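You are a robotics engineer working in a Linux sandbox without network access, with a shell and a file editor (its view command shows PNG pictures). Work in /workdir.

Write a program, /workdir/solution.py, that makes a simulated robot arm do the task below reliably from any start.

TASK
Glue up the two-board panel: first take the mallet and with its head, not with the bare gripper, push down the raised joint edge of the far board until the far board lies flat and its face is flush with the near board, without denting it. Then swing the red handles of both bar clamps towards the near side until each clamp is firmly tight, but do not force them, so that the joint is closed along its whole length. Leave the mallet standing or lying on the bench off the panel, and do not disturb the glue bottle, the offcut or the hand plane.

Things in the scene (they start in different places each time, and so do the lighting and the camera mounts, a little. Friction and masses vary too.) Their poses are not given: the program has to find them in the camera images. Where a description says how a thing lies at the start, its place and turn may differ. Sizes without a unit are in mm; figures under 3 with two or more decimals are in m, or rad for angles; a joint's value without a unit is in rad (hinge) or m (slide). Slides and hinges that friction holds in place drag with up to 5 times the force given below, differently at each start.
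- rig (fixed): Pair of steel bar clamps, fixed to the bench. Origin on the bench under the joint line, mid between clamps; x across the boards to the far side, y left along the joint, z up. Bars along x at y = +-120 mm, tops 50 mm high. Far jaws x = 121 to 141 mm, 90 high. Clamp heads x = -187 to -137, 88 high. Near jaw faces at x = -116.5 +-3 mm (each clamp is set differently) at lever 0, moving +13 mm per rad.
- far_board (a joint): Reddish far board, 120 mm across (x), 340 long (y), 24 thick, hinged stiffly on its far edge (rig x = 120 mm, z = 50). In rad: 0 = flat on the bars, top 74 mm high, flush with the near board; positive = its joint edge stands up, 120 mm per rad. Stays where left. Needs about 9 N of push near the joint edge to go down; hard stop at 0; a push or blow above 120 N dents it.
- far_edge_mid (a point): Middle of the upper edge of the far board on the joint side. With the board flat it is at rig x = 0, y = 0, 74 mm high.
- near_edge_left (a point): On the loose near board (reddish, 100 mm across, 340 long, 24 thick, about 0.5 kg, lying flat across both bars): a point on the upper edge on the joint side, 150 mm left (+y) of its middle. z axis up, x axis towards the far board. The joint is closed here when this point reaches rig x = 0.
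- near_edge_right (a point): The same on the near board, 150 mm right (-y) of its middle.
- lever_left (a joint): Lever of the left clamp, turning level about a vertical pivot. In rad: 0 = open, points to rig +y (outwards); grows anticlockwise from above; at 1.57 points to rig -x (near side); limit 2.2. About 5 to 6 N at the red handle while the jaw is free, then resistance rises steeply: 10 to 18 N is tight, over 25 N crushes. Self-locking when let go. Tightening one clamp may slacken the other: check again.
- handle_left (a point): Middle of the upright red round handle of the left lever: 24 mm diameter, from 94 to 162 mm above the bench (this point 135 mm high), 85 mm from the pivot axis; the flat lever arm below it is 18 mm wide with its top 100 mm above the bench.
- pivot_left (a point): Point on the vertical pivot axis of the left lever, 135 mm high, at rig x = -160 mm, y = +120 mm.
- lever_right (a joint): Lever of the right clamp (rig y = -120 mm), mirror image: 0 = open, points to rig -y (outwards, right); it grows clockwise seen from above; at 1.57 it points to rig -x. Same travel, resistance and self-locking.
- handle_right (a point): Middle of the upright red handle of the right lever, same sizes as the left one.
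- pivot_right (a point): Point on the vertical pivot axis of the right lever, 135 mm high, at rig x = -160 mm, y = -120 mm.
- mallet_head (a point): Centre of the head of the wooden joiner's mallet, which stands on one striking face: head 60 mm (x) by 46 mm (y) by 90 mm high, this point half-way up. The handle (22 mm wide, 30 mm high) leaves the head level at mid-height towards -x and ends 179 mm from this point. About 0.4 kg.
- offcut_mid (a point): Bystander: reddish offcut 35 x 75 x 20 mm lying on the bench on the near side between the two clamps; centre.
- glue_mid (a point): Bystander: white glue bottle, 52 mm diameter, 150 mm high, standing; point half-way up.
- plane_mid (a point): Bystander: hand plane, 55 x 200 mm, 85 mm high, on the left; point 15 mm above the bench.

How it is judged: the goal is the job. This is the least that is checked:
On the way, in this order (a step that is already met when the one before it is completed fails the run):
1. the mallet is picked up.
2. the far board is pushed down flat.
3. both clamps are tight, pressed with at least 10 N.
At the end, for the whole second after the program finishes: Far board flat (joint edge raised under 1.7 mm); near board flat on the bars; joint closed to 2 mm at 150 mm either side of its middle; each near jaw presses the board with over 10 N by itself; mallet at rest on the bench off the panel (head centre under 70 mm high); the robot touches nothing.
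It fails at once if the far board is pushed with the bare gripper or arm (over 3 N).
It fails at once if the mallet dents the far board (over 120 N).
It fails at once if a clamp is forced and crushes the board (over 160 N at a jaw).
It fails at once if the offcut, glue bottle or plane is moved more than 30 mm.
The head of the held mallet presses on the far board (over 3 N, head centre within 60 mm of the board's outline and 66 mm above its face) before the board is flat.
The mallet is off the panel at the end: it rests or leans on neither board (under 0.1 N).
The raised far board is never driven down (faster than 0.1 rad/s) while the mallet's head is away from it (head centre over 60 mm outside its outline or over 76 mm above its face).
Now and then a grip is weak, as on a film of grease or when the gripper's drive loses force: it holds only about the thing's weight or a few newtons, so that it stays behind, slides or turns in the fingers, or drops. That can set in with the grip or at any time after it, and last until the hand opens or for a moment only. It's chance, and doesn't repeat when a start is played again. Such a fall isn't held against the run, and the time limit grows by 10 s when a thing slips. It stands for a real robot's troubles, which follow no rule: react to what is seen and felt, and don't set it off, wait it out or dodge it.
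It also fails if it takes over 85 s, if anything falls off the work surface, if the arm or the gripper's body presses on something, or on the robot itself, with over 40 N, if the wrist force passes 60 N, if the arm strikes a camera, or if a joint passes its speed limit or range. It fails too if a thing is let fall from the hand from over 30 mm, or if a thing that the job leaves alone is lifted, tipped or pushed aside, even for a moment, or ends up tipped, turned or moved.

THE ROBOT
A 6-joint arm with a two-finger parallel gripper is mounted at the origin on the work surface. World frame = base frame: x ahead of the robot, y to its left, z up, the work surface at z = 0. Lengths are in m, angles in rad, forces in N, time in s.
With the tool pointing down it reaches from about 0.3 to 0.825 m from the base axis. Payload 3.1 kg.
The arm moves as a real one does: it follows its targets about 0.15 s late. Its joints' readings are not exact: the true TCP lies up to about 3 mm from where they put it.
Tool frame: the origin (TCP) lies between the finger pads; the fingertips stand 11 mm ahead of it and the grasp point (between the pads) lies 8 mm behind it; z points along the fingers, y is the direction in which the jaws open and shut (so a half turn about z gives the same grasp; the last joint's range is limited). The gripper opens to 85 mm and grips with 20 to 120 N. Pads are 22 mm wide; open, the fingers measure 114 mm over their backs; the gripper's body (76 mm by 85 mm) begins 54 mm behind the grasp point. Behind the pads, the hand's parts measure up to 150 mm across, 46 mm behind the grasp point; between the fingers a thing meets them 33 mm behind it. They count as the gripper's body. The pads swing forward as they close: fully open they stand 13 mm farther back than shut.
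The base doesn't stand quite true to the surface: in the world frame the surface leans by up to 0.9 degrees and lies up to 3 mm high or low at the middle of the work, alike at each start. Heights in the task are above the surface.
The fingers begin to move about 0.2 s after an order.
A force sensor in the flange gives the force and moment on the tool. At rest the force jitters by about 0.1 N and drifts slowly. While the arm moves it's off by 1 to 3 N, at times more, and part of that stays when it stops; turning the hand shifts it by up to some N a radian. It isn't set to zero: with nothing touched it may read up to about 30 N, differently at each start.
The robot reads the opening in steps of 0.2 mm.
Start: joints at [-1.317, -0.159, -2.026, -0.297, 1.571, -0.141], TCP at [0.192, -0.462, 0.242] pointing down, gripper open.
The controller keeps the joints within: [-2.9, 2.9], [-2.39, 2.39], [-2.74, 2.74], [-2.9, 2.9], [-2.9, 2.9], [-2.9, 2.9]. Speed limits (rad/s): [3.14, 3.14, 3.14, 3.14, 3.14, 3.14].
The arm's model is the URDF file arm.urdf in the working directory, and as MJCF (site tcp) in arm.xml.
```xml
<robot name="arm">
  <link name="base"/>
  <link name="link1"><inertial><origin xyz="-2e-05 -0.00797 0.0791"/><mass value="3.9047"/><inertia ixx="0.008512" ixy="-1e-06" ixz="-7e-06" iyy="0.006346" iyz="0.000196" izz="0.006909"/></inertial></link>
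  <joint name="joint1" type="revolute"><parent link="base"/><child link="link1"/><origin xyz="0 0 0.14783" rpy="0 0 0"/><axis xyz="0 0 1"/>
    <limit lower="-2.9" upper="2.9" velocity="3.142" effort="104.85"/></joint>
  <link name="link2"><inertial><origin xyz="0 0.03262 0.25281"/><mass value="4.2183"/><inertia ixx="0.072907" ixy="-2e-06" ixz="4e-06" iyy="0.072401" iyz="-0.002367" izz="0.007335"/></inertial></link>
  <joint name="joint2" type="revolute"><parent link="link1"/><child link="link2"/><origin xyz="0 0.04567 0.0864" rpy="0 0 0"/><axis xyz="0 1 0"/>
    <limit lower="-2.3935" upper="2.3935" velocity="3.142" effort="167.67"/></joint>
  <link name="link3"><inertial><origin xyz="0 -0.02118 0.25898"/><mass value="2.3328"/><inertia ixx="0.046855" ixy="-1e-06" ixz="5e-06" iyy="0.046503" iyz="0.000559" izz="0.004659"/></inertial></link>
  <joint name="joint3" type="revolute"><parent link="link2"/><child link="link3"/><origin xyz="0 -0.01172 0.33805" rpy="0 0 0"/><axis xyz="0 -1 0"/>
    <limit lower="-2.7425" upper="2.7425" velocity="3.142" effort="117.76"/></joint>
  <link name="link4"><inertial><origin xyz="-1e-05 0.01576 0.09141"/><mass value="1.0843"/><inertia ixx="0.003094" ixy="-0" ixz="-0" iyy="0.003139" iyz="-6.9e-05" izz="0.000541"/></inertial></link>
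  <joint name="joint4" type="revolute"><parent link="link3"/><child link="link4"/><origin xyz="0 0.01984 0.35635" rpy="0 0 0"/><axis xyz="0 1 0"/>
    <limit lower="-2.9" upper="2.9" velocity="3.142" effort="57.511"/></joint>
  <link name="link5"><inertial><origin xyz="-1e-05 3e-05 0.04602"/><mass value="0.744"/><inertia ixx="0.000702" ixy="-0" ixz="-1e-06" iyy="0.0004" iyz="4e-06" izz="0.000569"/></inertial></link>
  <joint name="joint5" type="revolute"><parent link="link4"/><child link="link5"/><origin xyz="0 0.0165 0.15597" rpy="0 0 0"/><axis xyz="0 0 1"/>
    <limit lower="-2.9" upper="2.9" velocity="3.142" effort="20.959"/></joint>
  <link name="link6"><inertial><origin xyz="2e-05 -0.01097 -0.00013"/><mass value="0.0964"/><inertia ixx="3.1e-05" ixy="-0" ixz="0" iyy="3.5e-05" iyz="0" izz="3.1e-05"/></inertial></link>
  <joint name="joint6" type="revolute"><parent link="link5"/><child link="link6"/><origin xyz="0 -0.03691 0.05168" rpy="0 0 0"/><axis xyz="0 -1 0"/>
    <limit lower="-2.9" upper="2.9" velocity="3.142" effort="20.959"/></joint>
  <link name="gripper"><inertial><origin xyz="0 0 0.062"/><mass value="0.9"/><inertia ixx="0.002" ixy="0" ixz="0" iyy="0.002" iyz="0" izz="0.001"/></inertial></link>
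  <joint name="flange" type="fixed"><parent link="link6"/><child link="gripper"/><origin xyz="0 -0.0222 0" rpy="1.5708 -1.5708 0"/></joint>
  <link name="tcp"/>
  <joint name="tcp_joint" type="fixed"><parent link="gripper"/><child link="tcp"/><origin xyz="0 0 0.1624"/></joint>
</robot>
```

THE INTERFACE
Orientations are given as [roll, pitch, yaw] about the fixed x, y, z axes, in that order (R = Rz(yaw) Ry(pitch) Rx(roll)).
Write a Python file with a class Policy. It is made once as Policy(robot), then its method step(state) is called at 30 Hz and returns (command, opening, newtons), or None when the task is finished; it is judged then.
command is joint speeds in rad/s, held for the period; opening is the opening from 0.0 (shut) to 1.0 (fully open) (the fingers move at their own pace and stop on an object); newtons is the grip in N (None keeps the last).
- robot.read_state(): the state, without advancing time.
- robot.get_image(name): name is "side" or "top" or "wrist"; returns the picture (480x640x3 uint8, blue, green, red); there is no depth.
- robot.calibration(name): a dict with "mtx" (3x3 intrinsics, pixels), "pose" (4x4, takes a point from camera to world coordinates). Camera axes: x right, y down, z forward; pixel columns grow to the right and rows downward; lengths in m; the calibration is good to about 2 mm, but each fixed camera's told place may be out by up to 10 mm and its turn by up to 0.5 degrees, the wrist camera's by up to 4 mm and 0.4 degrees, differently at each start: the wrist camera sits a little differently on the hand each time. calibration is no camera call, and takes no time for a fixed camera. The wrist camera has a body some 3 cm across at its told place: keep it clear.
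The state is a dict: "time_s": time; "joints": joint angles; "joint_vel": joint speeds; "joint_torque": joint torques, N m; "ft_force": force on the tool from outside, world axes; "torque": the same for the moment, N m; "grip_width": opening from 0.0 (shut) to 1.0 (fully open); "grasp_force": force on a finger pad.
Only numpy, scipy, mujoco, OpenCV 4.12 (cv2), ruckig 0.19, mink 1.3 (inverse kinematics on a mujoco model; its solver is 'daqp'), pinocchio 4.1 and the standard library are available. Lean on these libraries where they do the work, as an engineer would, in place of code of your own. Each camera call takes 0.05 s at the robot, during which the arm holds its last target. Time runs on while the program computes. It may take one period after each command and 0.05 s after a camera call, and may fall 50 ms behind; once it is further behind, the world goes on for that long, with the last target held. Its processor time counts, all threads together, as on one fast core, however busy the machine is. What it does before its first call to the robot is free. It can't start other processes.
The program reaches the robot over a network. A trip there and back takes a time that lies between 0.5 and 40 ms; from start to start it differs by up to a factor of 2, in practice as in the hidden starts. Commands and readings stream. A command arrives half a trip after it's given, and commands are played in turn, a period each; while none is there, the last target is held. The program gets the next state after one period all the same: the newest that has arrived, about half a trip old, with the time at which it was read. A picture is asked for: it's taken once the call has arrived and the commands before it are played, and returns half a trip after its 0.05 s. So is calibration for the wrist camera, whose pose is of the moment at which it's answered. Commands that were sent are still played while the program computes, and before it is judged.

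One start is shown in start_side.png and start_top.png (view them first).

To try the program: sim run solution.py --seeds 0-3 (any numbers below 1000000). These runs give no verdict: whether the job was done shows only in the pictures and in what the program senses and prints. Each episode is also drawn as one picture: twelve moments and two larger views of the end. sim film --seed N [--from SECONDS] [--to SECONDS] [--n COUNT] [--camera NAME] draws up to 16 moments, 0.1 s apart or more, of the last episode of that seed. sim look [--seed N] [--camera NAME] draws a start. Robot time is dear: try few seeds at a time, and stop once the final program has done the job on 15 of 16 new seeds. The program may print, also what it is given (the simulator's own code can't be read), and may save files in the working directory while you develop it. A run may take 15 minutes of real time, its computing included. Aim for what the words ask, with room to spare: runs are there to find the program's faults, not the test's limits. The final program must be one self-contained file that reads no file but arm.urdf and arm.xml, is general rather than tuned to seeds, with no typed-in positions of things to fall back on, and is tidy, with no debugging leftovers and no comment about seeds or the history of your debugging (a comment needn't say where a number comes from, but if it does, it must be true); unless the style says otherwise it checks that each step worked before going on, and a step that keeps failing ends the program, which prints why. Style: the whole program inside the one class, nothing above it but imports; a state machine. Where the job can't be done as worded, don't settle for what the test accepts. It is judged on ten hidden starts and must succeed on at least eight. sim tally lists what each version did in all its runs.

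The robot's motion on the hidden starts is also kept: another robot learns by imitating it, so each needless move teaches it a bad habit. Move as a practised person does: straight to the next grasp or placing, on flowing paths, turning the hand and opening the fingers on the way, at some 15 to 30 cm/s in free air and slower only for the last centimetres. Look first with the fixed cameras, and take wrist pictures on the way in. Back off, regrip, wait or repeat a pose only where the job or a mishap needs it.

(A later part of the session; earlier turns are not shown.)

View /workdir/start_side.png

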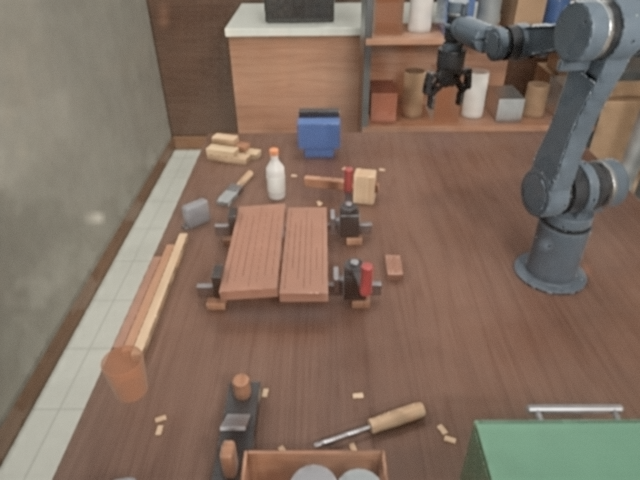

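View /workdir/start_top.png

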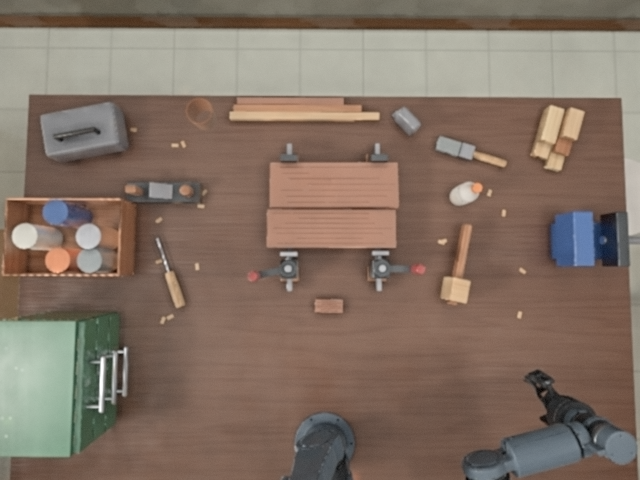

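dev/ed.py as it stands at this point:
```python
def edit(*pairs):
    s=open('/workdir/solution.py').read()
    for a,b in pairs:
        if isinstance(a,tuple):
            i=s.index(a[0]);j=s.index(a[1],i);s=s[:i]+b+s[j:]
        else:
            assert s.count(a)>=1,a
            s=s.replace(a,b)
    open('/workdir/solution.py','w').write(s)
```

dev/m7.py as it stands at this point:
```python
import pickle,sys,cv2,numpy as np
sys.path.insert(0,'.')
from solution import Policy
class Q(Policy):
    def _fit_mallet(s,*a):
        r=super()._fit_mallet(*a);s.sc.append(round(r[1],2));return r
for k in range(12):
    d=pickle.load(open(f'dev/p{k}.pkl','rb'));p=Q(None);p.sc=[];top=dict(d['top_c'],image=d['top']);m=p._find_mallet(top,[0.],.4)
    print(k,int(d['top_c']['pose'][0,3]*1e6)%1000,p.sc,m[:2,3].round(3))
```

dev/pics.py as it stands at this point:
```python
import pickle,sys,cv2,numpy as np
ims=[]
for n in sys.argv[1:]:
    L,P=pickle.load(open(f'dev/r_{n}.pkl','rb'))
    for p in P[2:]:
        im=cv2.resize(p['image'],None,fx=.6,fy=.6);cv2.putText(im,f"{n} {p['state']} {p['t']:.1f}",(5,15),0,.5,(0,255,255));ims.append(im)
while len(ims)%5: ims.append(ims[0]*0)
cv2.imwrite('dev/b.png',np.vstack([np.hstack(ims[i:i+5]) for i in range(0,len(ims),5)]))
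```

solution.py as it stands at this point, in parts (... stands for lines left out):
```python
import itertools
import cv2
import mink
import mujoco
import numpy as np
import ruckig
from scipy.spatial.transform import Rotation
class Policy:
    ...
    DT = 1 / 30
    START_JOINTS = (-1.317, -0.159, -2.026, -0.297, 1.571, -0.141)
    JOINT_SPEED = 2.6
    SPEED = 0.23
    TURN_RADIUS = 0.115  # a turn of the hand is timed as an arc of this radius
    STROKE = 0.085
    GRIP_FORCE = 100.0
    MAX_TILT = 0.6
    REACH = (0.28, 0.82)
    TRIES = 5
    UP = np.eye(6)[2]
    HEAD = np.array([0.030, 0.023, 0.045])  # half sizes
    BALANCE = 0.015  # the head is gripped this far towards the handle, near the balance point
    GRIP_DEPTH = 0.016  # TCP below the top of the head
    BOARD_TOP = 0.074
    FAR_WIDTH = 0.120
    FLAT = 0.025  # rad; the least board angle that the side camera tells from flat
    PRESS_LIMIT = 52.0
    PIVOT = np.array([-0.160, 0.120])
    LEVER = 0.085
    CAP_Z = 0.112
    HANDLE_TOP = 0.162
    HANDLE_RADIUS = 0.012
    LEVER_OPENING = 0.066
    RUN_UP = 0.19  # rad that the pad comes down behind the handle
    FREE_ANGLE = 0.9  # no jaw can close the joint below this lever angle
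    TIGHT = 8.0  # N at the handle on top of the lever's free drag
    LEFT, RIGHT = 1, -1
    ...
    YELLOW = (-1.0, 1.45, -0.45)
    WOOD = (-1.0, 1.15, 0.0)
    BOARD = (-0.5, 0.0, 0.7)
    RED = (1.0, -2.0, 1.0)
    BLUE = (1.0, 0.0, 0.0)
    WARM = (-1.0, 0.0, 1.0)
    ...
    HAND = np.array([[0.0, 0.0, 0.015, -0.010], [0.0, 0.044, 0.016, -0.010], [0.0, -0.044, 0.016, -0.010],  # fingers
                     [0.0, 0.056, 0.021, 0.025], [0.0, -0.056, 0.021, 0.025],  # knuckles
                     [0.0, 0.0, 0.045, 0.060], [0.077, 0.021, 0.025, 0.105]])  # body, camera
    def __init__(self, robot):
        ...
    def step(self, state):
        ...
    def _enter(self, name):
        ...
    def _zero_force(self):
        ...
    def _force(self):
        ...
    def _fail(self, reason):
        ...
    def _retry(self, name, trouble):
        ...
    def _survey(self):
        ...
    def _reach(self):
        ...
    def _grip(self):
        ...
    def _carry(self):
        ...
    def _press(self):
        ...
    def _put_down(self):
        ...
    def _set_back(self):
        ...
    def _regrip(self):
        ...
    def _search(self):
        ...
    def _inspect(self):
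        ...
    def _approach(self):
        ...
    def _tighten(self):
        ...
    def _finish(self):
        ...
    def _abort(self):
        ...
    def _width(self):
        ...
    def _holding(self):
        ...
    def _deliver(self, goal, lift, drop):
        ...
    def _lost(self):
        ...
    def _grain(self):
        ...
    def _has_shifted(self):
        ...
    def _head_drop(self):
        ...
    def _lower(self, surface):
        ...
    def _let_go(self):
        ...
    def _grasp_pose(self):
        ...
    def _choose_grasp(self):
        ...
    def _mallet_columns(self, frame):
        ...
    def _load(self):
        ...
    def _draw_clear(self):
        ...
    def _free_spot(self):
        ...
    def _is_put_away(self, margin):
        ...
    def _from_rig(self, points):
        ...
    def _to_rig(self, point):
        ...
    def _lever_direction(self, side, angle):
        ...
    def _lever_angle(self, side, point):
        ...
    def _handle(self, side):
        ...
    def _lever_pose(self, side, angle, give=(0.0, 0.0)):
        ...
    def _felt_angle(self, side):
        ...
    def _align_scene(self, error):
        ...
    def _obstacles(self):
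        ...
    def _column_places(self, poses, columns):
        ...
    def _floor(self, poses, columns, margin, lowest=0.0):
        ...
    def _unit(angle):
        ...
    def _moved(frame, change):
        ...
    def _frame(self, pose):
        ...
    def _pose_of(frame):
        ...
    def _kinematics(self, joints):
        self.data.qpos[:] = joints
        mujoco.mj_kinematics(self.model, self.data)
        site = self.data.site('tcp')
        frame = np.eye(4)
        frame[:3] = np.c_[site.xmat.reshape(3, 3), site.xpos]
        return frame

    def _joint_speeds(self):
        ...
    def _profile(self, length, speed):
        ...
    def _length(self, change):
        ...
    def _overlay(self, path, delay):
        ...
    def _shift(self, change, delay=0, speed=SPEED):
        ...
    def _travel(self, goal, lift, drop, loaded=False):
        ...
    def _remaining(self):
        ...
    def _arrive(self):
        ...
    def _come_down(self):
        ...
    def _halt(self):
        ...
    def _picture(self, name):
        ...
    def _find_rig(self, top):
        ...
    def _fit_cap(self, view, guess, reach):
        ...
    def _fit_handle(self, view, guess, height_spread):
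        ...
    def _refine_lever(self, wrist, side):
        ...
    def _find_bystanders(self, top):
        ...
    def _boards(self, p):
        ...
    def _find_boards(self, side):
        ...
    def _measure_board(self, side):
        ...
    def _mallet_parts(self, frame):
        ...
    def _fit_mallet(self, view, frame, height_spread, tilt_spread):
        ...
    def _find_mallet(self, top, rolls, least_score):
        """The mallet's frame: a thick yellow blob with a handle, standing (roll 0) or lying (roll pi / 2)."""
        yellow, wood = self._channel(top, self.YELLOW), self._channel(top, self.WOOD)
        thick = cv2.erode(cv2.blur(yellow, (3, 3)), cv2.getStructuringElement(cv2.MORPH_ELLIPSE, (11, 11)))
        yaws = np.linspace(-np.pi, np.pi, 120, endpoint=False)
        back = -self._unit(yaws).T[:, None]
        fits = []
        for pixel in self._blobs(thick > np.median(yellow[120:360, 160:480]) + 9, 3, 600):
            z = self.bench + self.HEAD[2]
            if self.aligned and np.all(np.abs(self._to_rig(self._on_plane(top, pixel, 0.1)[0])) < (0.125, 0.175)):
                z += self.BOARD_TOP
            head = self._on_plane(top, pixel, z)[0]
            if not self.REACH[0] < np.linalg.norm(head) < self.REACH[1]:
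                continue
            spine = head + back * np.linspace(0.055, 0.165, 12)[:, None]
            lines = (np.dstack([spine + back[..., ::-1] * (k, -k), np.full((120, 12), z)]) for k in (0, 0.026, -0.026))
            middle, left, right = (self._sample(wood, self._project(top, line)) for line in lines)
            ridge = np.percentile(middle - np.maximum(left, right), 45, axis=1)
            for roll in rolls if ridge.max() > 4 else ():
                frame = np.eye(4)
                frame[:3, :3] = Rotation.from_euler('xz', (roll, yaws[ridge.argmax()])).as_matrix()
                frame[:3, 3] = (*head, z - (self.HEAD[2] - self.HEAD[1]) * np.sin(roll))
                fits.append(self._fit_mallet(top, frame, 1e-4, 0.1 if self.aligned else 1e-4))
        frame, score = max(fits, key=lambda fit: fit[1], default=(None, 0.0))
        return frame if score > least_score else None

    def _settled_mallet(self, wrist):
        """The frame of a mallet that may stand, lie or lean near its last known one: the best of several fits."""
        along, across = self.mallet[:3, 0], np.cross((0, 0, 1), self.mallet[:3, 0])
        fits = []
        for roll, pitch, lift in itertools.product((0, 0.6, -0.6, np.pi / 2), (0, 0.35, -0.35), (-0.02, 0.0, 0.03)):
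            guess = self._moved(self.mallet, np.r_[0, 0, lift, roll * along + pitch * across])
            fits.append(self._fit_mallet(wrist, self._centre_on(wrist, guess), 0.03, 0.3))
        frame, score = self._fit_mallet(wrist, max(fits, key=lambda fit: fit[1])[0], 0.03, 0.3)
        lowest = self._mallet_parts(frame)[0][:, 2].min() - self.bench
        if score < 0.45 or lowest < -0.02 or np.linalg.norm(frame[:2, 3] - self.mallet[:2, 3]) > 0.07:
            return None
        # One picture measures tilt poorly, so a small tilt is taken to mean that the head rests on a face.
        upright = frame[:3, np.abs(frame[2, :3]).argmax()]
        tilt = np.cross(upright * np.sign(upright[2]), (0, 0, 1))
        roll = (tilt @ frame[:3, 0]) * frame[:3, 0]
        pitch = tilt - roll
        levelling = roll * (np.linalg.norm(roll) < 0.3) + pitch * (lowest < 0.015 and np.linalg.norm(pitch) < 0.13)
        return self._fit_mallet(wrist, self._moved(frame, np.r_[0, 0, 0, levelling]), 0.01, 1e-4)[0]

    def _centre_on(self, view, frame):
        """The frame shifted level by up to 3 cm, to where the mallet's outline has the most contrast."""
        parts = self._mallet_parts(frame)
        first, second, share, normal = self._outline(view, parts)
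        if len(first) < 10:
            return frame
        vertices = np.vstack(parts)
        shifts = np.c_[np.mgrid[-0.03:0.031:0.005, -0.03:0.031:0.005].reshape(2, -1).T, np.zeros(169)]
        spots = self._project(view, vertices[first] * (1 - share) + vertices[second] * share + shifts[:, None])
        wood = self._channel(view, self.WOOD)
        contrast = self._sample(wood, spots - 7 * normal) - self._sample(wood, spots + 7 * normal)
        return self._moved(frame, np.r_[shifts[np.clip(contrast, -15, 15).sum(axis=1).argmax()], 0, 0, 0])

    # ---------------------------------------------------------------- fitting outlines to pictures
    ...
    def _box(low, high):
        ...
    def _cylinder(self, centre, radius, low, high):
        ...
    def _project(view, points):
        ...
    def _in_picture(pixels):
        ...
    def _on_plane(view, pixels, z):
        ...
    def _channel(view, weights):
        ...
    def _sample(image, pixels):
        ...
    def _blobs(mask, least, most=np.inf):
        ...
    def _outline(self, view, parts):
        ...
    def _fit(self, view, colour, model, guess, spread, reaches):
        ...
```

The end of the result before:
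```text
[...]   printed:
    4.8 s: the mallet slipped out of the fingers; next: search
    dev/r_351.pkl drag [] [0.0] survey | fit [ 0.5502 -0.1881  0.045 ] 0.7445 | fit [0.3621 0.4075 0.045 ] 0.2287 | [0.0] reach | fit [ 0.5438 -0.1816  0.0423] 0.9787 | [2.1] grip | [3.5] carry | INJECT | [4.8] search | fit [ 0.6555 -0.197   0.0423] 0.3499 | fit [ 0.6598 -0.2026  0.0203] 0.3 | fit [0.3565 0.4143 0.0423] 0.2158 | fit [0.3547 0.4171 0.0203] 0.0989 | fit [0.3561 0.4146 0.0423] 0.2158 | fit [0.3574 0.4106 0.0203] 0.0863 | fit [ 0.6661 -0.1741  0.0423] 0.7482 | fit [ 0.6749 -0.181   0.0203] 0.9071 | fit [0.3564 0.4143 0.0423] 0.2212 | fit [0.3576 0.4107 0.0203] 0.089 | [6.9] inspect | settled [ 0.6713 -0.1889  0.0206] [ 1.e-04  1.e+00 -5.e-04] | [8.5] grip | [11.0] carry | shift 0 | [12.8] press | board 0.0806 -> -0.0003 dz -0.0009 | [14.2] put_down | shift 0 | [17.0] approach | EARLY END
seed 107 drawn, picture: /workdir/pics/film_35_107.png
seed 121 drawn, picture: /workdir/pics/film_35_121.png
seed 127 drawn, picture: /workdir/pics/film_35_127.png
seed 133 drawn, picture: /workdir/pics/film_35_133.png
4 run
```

```bash
cd /workdir; cat > dev/m9.py <<'E'
import pickle,sys,cv2,numpy as np,time
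sys.path.insert(0,'.')
from solution import Policy
from scipy.spatial.transform import Rotation as R
np.set_printoptions(precision=3,suppress=True,linewidth=190)
class Q(Policy):
    def _fit_mallet(s,*a):
        r=super()._fit_mallet(*a);s.sc.append(r);return r
out=[];rng=np.random.default_rng(0)
for n in ('675','191','351','066','187','600','654'):
    L,P=pickle.load(open(f'dev/r_{n}.pkl','rb'));txt=open(f'dev/r_{n}.pkl.txt').read()
    for x in P:
        if x['state']!='inspect':continue
        p=Q(None);p.sc=[];p.cameras={'wrist':x['cam']};j=[l for l in L if l['time_s']<=x['t']][-1];p.now=j
        class Rb:
            get_image=staticmethod(lambda n:x['image']);read_state=staticmethod(lambda:j)
        p.robot=Rb;w=p._picture('wrist');p.bench=-.002
        import re
        k=txt.index('settled [',txt.index(f"[{[l for l in L if l['time_s']<=x['t'] and l['tag']!='inspect'][-1]['time_s']:.0f}"[:2]) if 0 else 0)
        alls=re.findall(r'settled \[(.*?)\] \[(.*?)\]',txt);c=min((np.array(a.split(),float) for a,b in alls),key=lambda c:np.linalg.norm(c[:2]-x['tool'][:2,3]))
        lying=c[2]<.03;best=None
        for yaw in np.arange(0,6.28,.2):
            f=np.eye(4);f[:3,:3]=R.from_euler('xz',(np.pi/2*lying,yaw)).as_matrix();f[:3,3]=c
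            r=p._fit_mallet(w,f,.005,.05)
            if best is None or r[1]>best[1]:best=r
        res=[]
        for t in range(6):
            p.mallet=p._moved(best[0],rng.normal(size=6)*[.008,.008,.008,.05,.05,.08]);p.sc=[];t0=time.process_time();m=p._settled_mallet(w);t0=time.process_time()-t0
            res.append(None if m is None else round(float(np.linalg.norm(m[:3,3]-best[0][:3,3]))*1e3,1))
        b=max(p.sc,key=lambda r:r[1]);print(n,round(x['t'],1),round(best[1],2),res,round(b[1],2),b[0][:3,3],b[0][2,:3],round(t0,2))
        im=x['image'].copy();im[w['hand']>0]//=2
        for fr,col in((best[0],(0,255,0)),(b[0],(255,0,0))):
            parts=p._mallet_parts(fr);i,j2,s,_=p._outline(w,parts);px=p._project(w,np.vstack(parts))
            for q in px[i]*(1-s)+px[j2]*s: cv2.circle(im,np.int32(q),1,col,-1)
        out.append(im)
while len(out)%3:out.append(out[0]*0)
cv2.imwrite('dev/a.png',np.vstack([np.hstack(out[i:i+3]) for i in range(0,len(out),3)]))
E
python3 dev/m9.py
```

View /workdir/dev/a.png

```text
675 5.7 0.89 [None, 1.1, 1.0, None, 1.1, 7.3] 0.9 [ 0.513 -0.351  0.04 ] [-0.14  0.    0.99] 0.11
675 8.4 0.88 [0.7, None, 0.7, 0.7, 0.7, 0.7] 0.89 [ 0.521 -0.351  0.046] [ 0. -0.  1.] 0.11
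675 10.4 0.85 [7.2, 2.3, 7.3, None, None, 2.3] 0.88 [ 0.523 -0.351  0.049] [ 0.013 -0.015  1.   ] 0.11
191 6.0 0.69 [1.6, 0.7, 0.7, 1.4, 0.9, 1.4] 0.79 [ 0.596 -0.355  0.032] [ 0.106 -0.025  0.994] 0.11
191 17.3 0.72 [0.9, None, None, None, 0.9, None] 0.8 [ 0.52  -0.158  0.023] [ 0.136 -0.059  0.989] 0.11
351 8.5 0.83 [2.0, 2.2, 2.2, 2.2, 1.7, 2.3] 0.86 [ 0.669 -0.188  0.014] [ 0.064  0.995 -0.073] 0.12
066 8.2 0.76 [1.8, 1.8, 1.8, 11.6, 1.8, 1.8] 0.75 [ 0.649 -0.021  0.115] [0.03  0.051 0.998] 0.11
187 7.9 0.81 [1.7, 1.7, 1.7, 1.7, 1.7, 1.7] 0.84 [0.656 0.036 0.115] [0.007 0.06  0.998] 0.11
600 7.9 0.91 [0.5, 0.5, 0.5, 0.5, 0.5, 0.5] 0.91 [ 0.576 -0.169  0.114] [0.023 0.012 1.   ] 0.11
654 10.6 0.91 [1.6, 1.6, 1.5, 1.5, 1.5, 1.6] 0.91 [ 0.522 -0.31   0.024] [ 0.023  0.988 -0.151] 0.11
```

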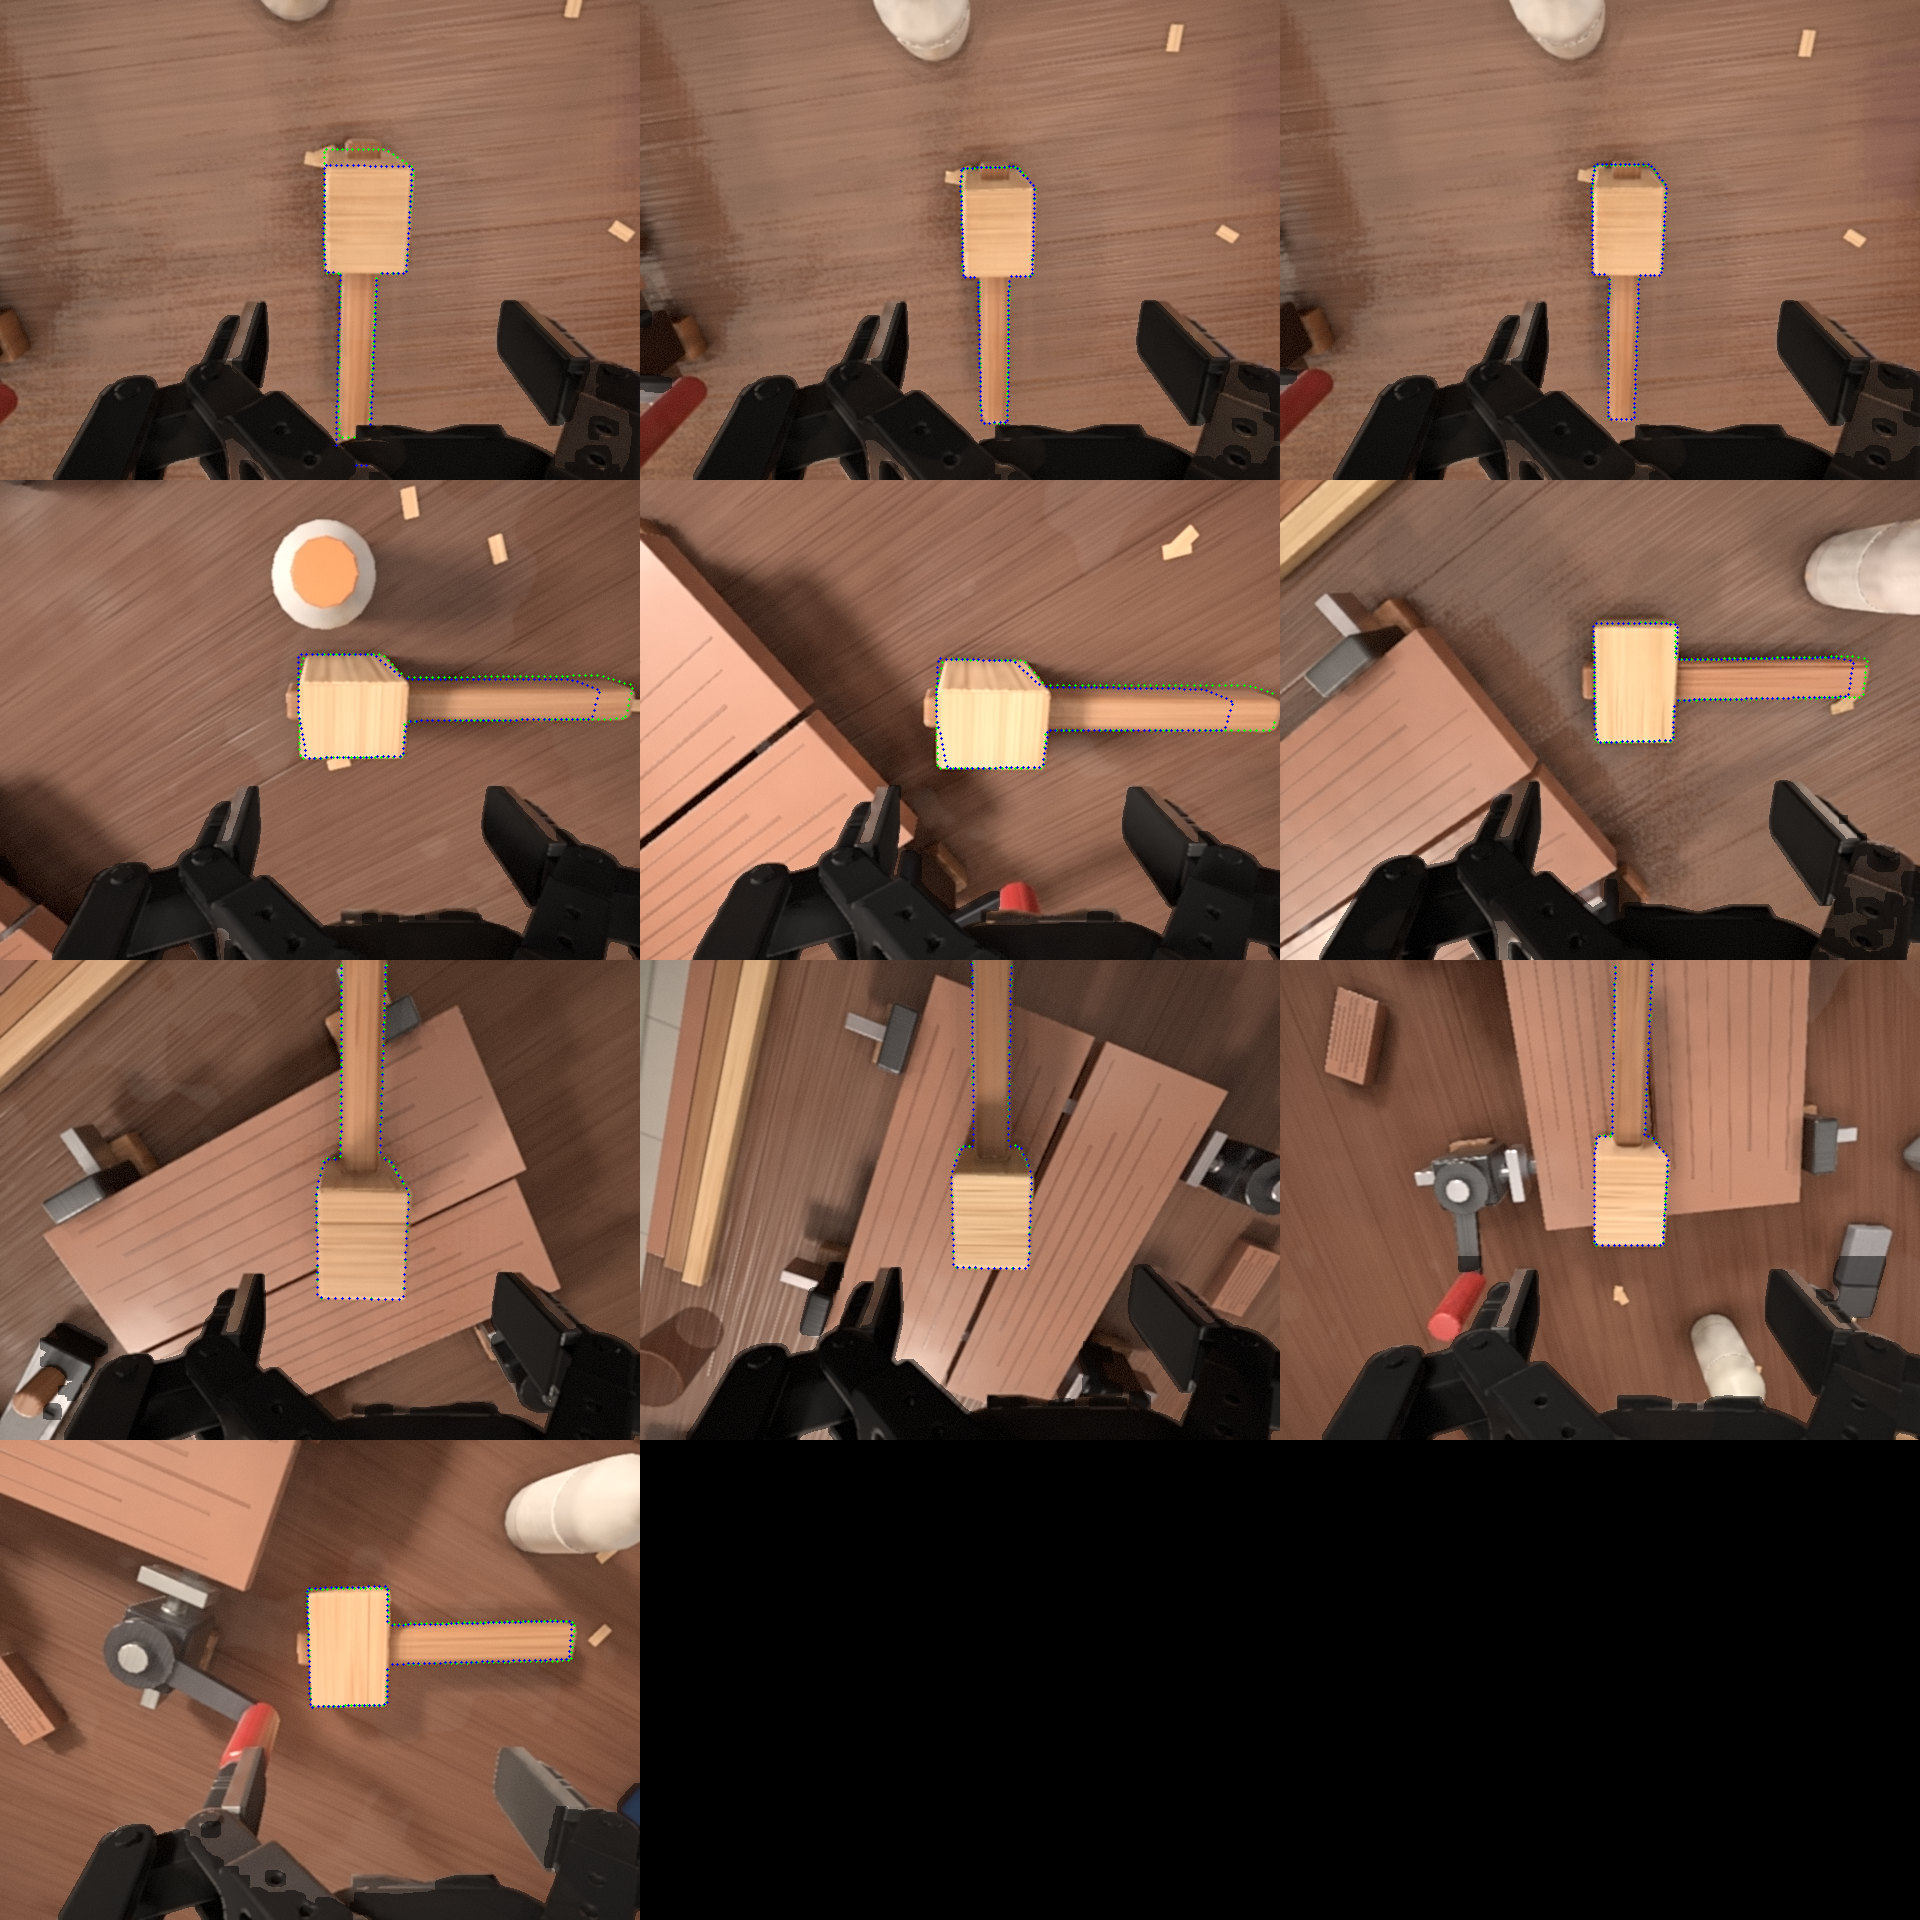

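```bash
cd /workdir; python3 - <<'E'
import sys;sys.path.insert(0,'dev')
from ed import edit
edit(
(("    def _settled_mallet(","    def _centre_on"),'''    def _settled_mallet(self, wrist):
        """The frame of a mallet near its last known one: the best of several fits.

        One picture measures tilt poorly, so a fit that rests on a face is favoured over one that leans.
        """
        place, yaw = self.mallet[:2, 3], np.arctan2(self.mallet[1, 0], self.mallet[0, 0])
        fits = []
        for roll, (surface, slope) in itertools.product((0, np.pi / 2), ((0.0, 1e-4), (self.BOARD_TOP, 0.03))):
            resting = self._resting(place, yaw, roll, self.bench + surface)
            frame, score = self._fit_mallet(wrist, self._centre_on(wrist, resting), 0.004, slope)
            fits.append((score + 0.15, frame))
        for roll, pitch, lift in itertools.product((0, 0.6, -0.6, np.pi / 2), (0, 0.35, -0.35), (0.0, 0.03)):
            guess = self._resting(place, yaw, roll, 0.0, pitch)
            guess[2, 3] = self.mallet[2, 3] + lift
            frame, score = self._fit_mallet(wrist, self._centre_on(wrist, guess), 0.03, 0.3)
            if np.vstack(self._mallet_parts(frame))[:, 2].min() > self.bench - 0.01:
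                fits.append((score, frame))
        score, frame = max(fits, key=lambda fit: fit[0])
        return frame if score > 0.55 and np.linalg.norm(frame[:2, 3] - place) < 0.07 else None

    def _resting(self, place, yaw, roll, surface, pitch=0.0):
        """The frame of a mallet whose head rests on a surface, standing at roll 0 and lying at roll pi / 2."""
        frame = np.eye(4)
        frame[:3, :3] = Rotation.from_euler('xyz', (roll, pitch, yaw)).as_matrix()
        frame[:3, 3] = (*place, surface + np.abs(frame[2, :3]) @ self.HEAD)
        return frame

'''),
(("                frame = np.eye(4)\n                frame[:3, :3] = Rotation.from_euler('xz'","                fits.append(self._fit_mallet(top"),"                frame = self._resting(head, yaws[ridge.argmax()], roll, z - self.HEAD[2])\n"),
("a thick yellow blob with a handle, standing (roll 0) or lying (roll pi / 2).","a thick yellow blob with a handle, resting at one of the given rolls."),
)
E
python3 dev/m9.py; python3 dev/m7.py | head -3; sed -n '/def _grasp_pose/,/def _from_rig/p' solution.py;  awk 'length>125{print FILENAME": "FNR": "length}' solution.py; python3 -m pyflakes solution.py 2>/dev/null
```

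```text
675 5.7 0.89 [0.9, 0.9, 0.9, 0.9, 0.9, 0.9] 0.9 [ 0.519 -0.351  0.042] [ 0. -0.  1.] 0.08
675 8.4 0.88 [0.9, 0.9, 0.9, 0.9, 0.9, 0.9] 0.89 [ 0.52  -0.351  0.045] [-0.     0.012  1.   ] 0.08
675 10.4 0.85 [3.1, 3.1, 3.1, 3.1, 3.1, 3.1] 0.9 [ 0.52  -0.351  0.045] [-0. -0.  1.] 0.09
191 6.0 0.69 [0.4, 0.3, 0.4, 0.4, 0.3, 0.4] 0.77 [ 0.594 -0.353  0.031] [0.107 0.072 0.992] 0.09
191 17.3 0.72 [1.0, 1.4, 0.9, 0.9, 1.0, 1.0] 0.82 [ 0.524 -0.159  0.035] [ 0.089 -0.007  0.996] 0.08
351 8.5 0.83 [3.0, 6.3, 6.5, 6.8, 6.7, 6.8] 0.87 [ 0.673 -0.189  0.025] [ 0.017  0.989 -0.149] 0.08
066 8.2 0.76 [0.9, 0.9, 0.9, 0.9, 0.9, 0.9] 0.77 [ 0.65  -0.022  0.115] [-0.005  0.048  0.999] 0.08
187 7.9 0.81 [1.0, 1.0, 1.0, 1.0, 1.0, 1.0] 0.84 [0.656 0.036 0.115] [0.007 0.059 0.998] 0.08
600 7.9 0.91 [1.2, 1.2, 1.2, 1.2, 1.2, 1.2] 0.92 [ 0.576 -0.168  0.115] [0.018 0.011 1.   ] 0.08
654 10.6 0.91 [0.8, 1.5, 1.7, 0.7, 1.1, 0.6] 0.89 [ 0.522 -0.31   0.022] [ 0.003  0.987 -0.16 ] 0.08
0 66 [np.float64(0.82)] [ 0.417 -0.247]
1 623 [np.float64(0.33), np.float64(1.0)] [ 0.515 -0.355]
2 661 [np.float64(0.76)] [ 0.4   -0.256]
    def _grasp_pose(self):
        pose = self._pose_of(self.mallet @ self.grasp)
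        pose[4:] /= max(1.0, np.linalg.norm(pose[4:]) / self.MAX_TILT)
        return pose

    def _choose_grasp(self):
        """Pick the grasp of the head from above that has room for the hand and needs the least turning."""
        up = self.mallet[2, :3]
        if abs(up[2]) > abs(up[1]):
            up = np.array([0.0, 0.0, np.sign(up[2])])
            centre = up * (self.HEAD[2] - self.GRIP_DEPTH)
            options = [(centre - (self.BALANCE, 0, 0), 1, 0.0), (centre, 0, 2.5)]
        else:
            up = np.array([0.0, np.sign(up[1]), 0.0])
            options = [(up * (self.HEAD[1] - self.GRIP_DEPTH) + (0, 0, end), 0, 0.0) for end in (-0.032, 0.032)]
        choices = []
        for (point, axis, dislike), sign in itertools.product(options, (1, -1)):
            jaws = sign * np.eye(3)[axis]
            grasp = np.eye(4)
            grasp[:3] = np.c_[np.cross(up, jaws), jaws, -up, point]
            pose = self._pose_of(self.mallet @ grasp)
            crowded = max(0.0, self._floor(pose[None], self.HAND, 0.004)[0] - pose[2])
            turning = abs(pose[3] - self.pose[3]) + abs(pose[3] - self.rig_yaw - np.pi / 2)
            out_of_range = abs(pose[3] - np.arctan2(pose[1], pose[0])) > 2.7 or pose[3] < -2.2
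            choices.append((dislike + 300 * crowded + 0.5 * turning + 50 * out_of_range, grasp, 2 * self.HEAD[axis]))
        _, self.grasp, self.grasp_width = min(choices, key=lambda choice: choice[0])

    def _mallet_columns(self, frame):
        """The mallet at frame as upright columns: x, y, radius, bottom."""
        head = self._mallet_parts(frame)[0]
        handle = frame[:3, 3] - np.linspace(0.045, 0.170, 6)[:, None] * frame[:3, 0]
        return np.vstack([np.c_[head[:, :2], np.full(8, 0.004), np.full(8, head[:, 2].min())],
                          np.r_[frame[:2, 3], 0.028, head[:, 2].min()],
                          np.c_[handle[:, :2], np.full(6, 0.014), handle[:, 2] - 0.015]])

    def _load(self):
        return self._mallet_columns(self._frame(np.zeros(6)) @ self.held)

    def _draw_clear(self):
        """If the handle lies under the right lever, draw the mallet out lengthwise before it is lifted."""
        frame = self.tool @ self.held
        handle = self._mallet_columns(frame)[9:, :2]
        lever = np.linspace(self.pivot[self.RIGHT], self._handle(self.RIGHT), 10)
        for pull in np.linspace(0, 0.10, 11)[:, None] * frame[:2, 0]:
            if np.linalg.norm(handle[:, None] + pull - lever, axis=2).min() > 0.036:
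                break
        change = np.r_[pull, 0, 0, 0, 0]
        if pull.any() and self._floor((self.pose + change)[None], self._load(), 0.005, lowest=0.04)[0] < self.pose[2]:
            self._shift(0.01 * self.UP)
            self._shift(change, delay=5)

    def _free_spot(self):
        """The hand's place for putting down that is least out of the way to the right lever."""
        grid = self._from_rig(np.mgrid[-0.35:0.10:0.015, -0.60:-0.20:0.015].reshape(2, -1).T)
        poses = np.c_[grid, np.tile((self.bench + self._head_drop(), self.pose[3], 0, 0), (len(grid), 1))]
        load = self._load()
        points = self._column_places(poses, load)
        top = self.cameras['top']
        room = self._sample(self.room, self._project(top, np.dstack([points, np.full(points.shape[:2], 0.02)])))
        free = ((np.min(room - load[:, 2], axis=1) > 0.02)
                & (self._floor(poses, load, 0.035) < poses[:, 2])
                & (self._floor(poses, self.HAND, 0.025) < poses[:, 2])
                & (np.linalg.norm(points - self.pivot[self.RIGHT], axis=2).min(axis=1) > self.LEVER + 0.045)
                & (np.linalg.norm(grid, axis=1) > self.REACH[0] + 0.05))
        detour = np.linalg.norm(grid - self.pose[:2], axis=1) + np.linalg.norm(grid - self._handle(self.RIGHT), axis=1)
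        return grid[free][np.argmin(detour[free])] if free.any() else None

    def _is_put_away(self, margin):
        """Whether the mallet rests on the bench, off the rig and out of the levers' way."""
        columns = self._mallet_columns(self.mallet)
        sweep = min(np.linalg.norm(columns[:9, :2] - pivot, axis=1).min() for pivot in self.pivot.values())
        return (self.mallet[2, 3] - self.bench < 0.06 and sweep > self.LEVER + self.HANDLE_RADIUS + margin
                and self._floor(np.zeros((1, 6)), columns, margin, lowest=0.04)[0] == -np.inf)

    # ---------------------------------------------------------------- the rig

    def _from_rig(self, points):
solution.py: 832: 130
```

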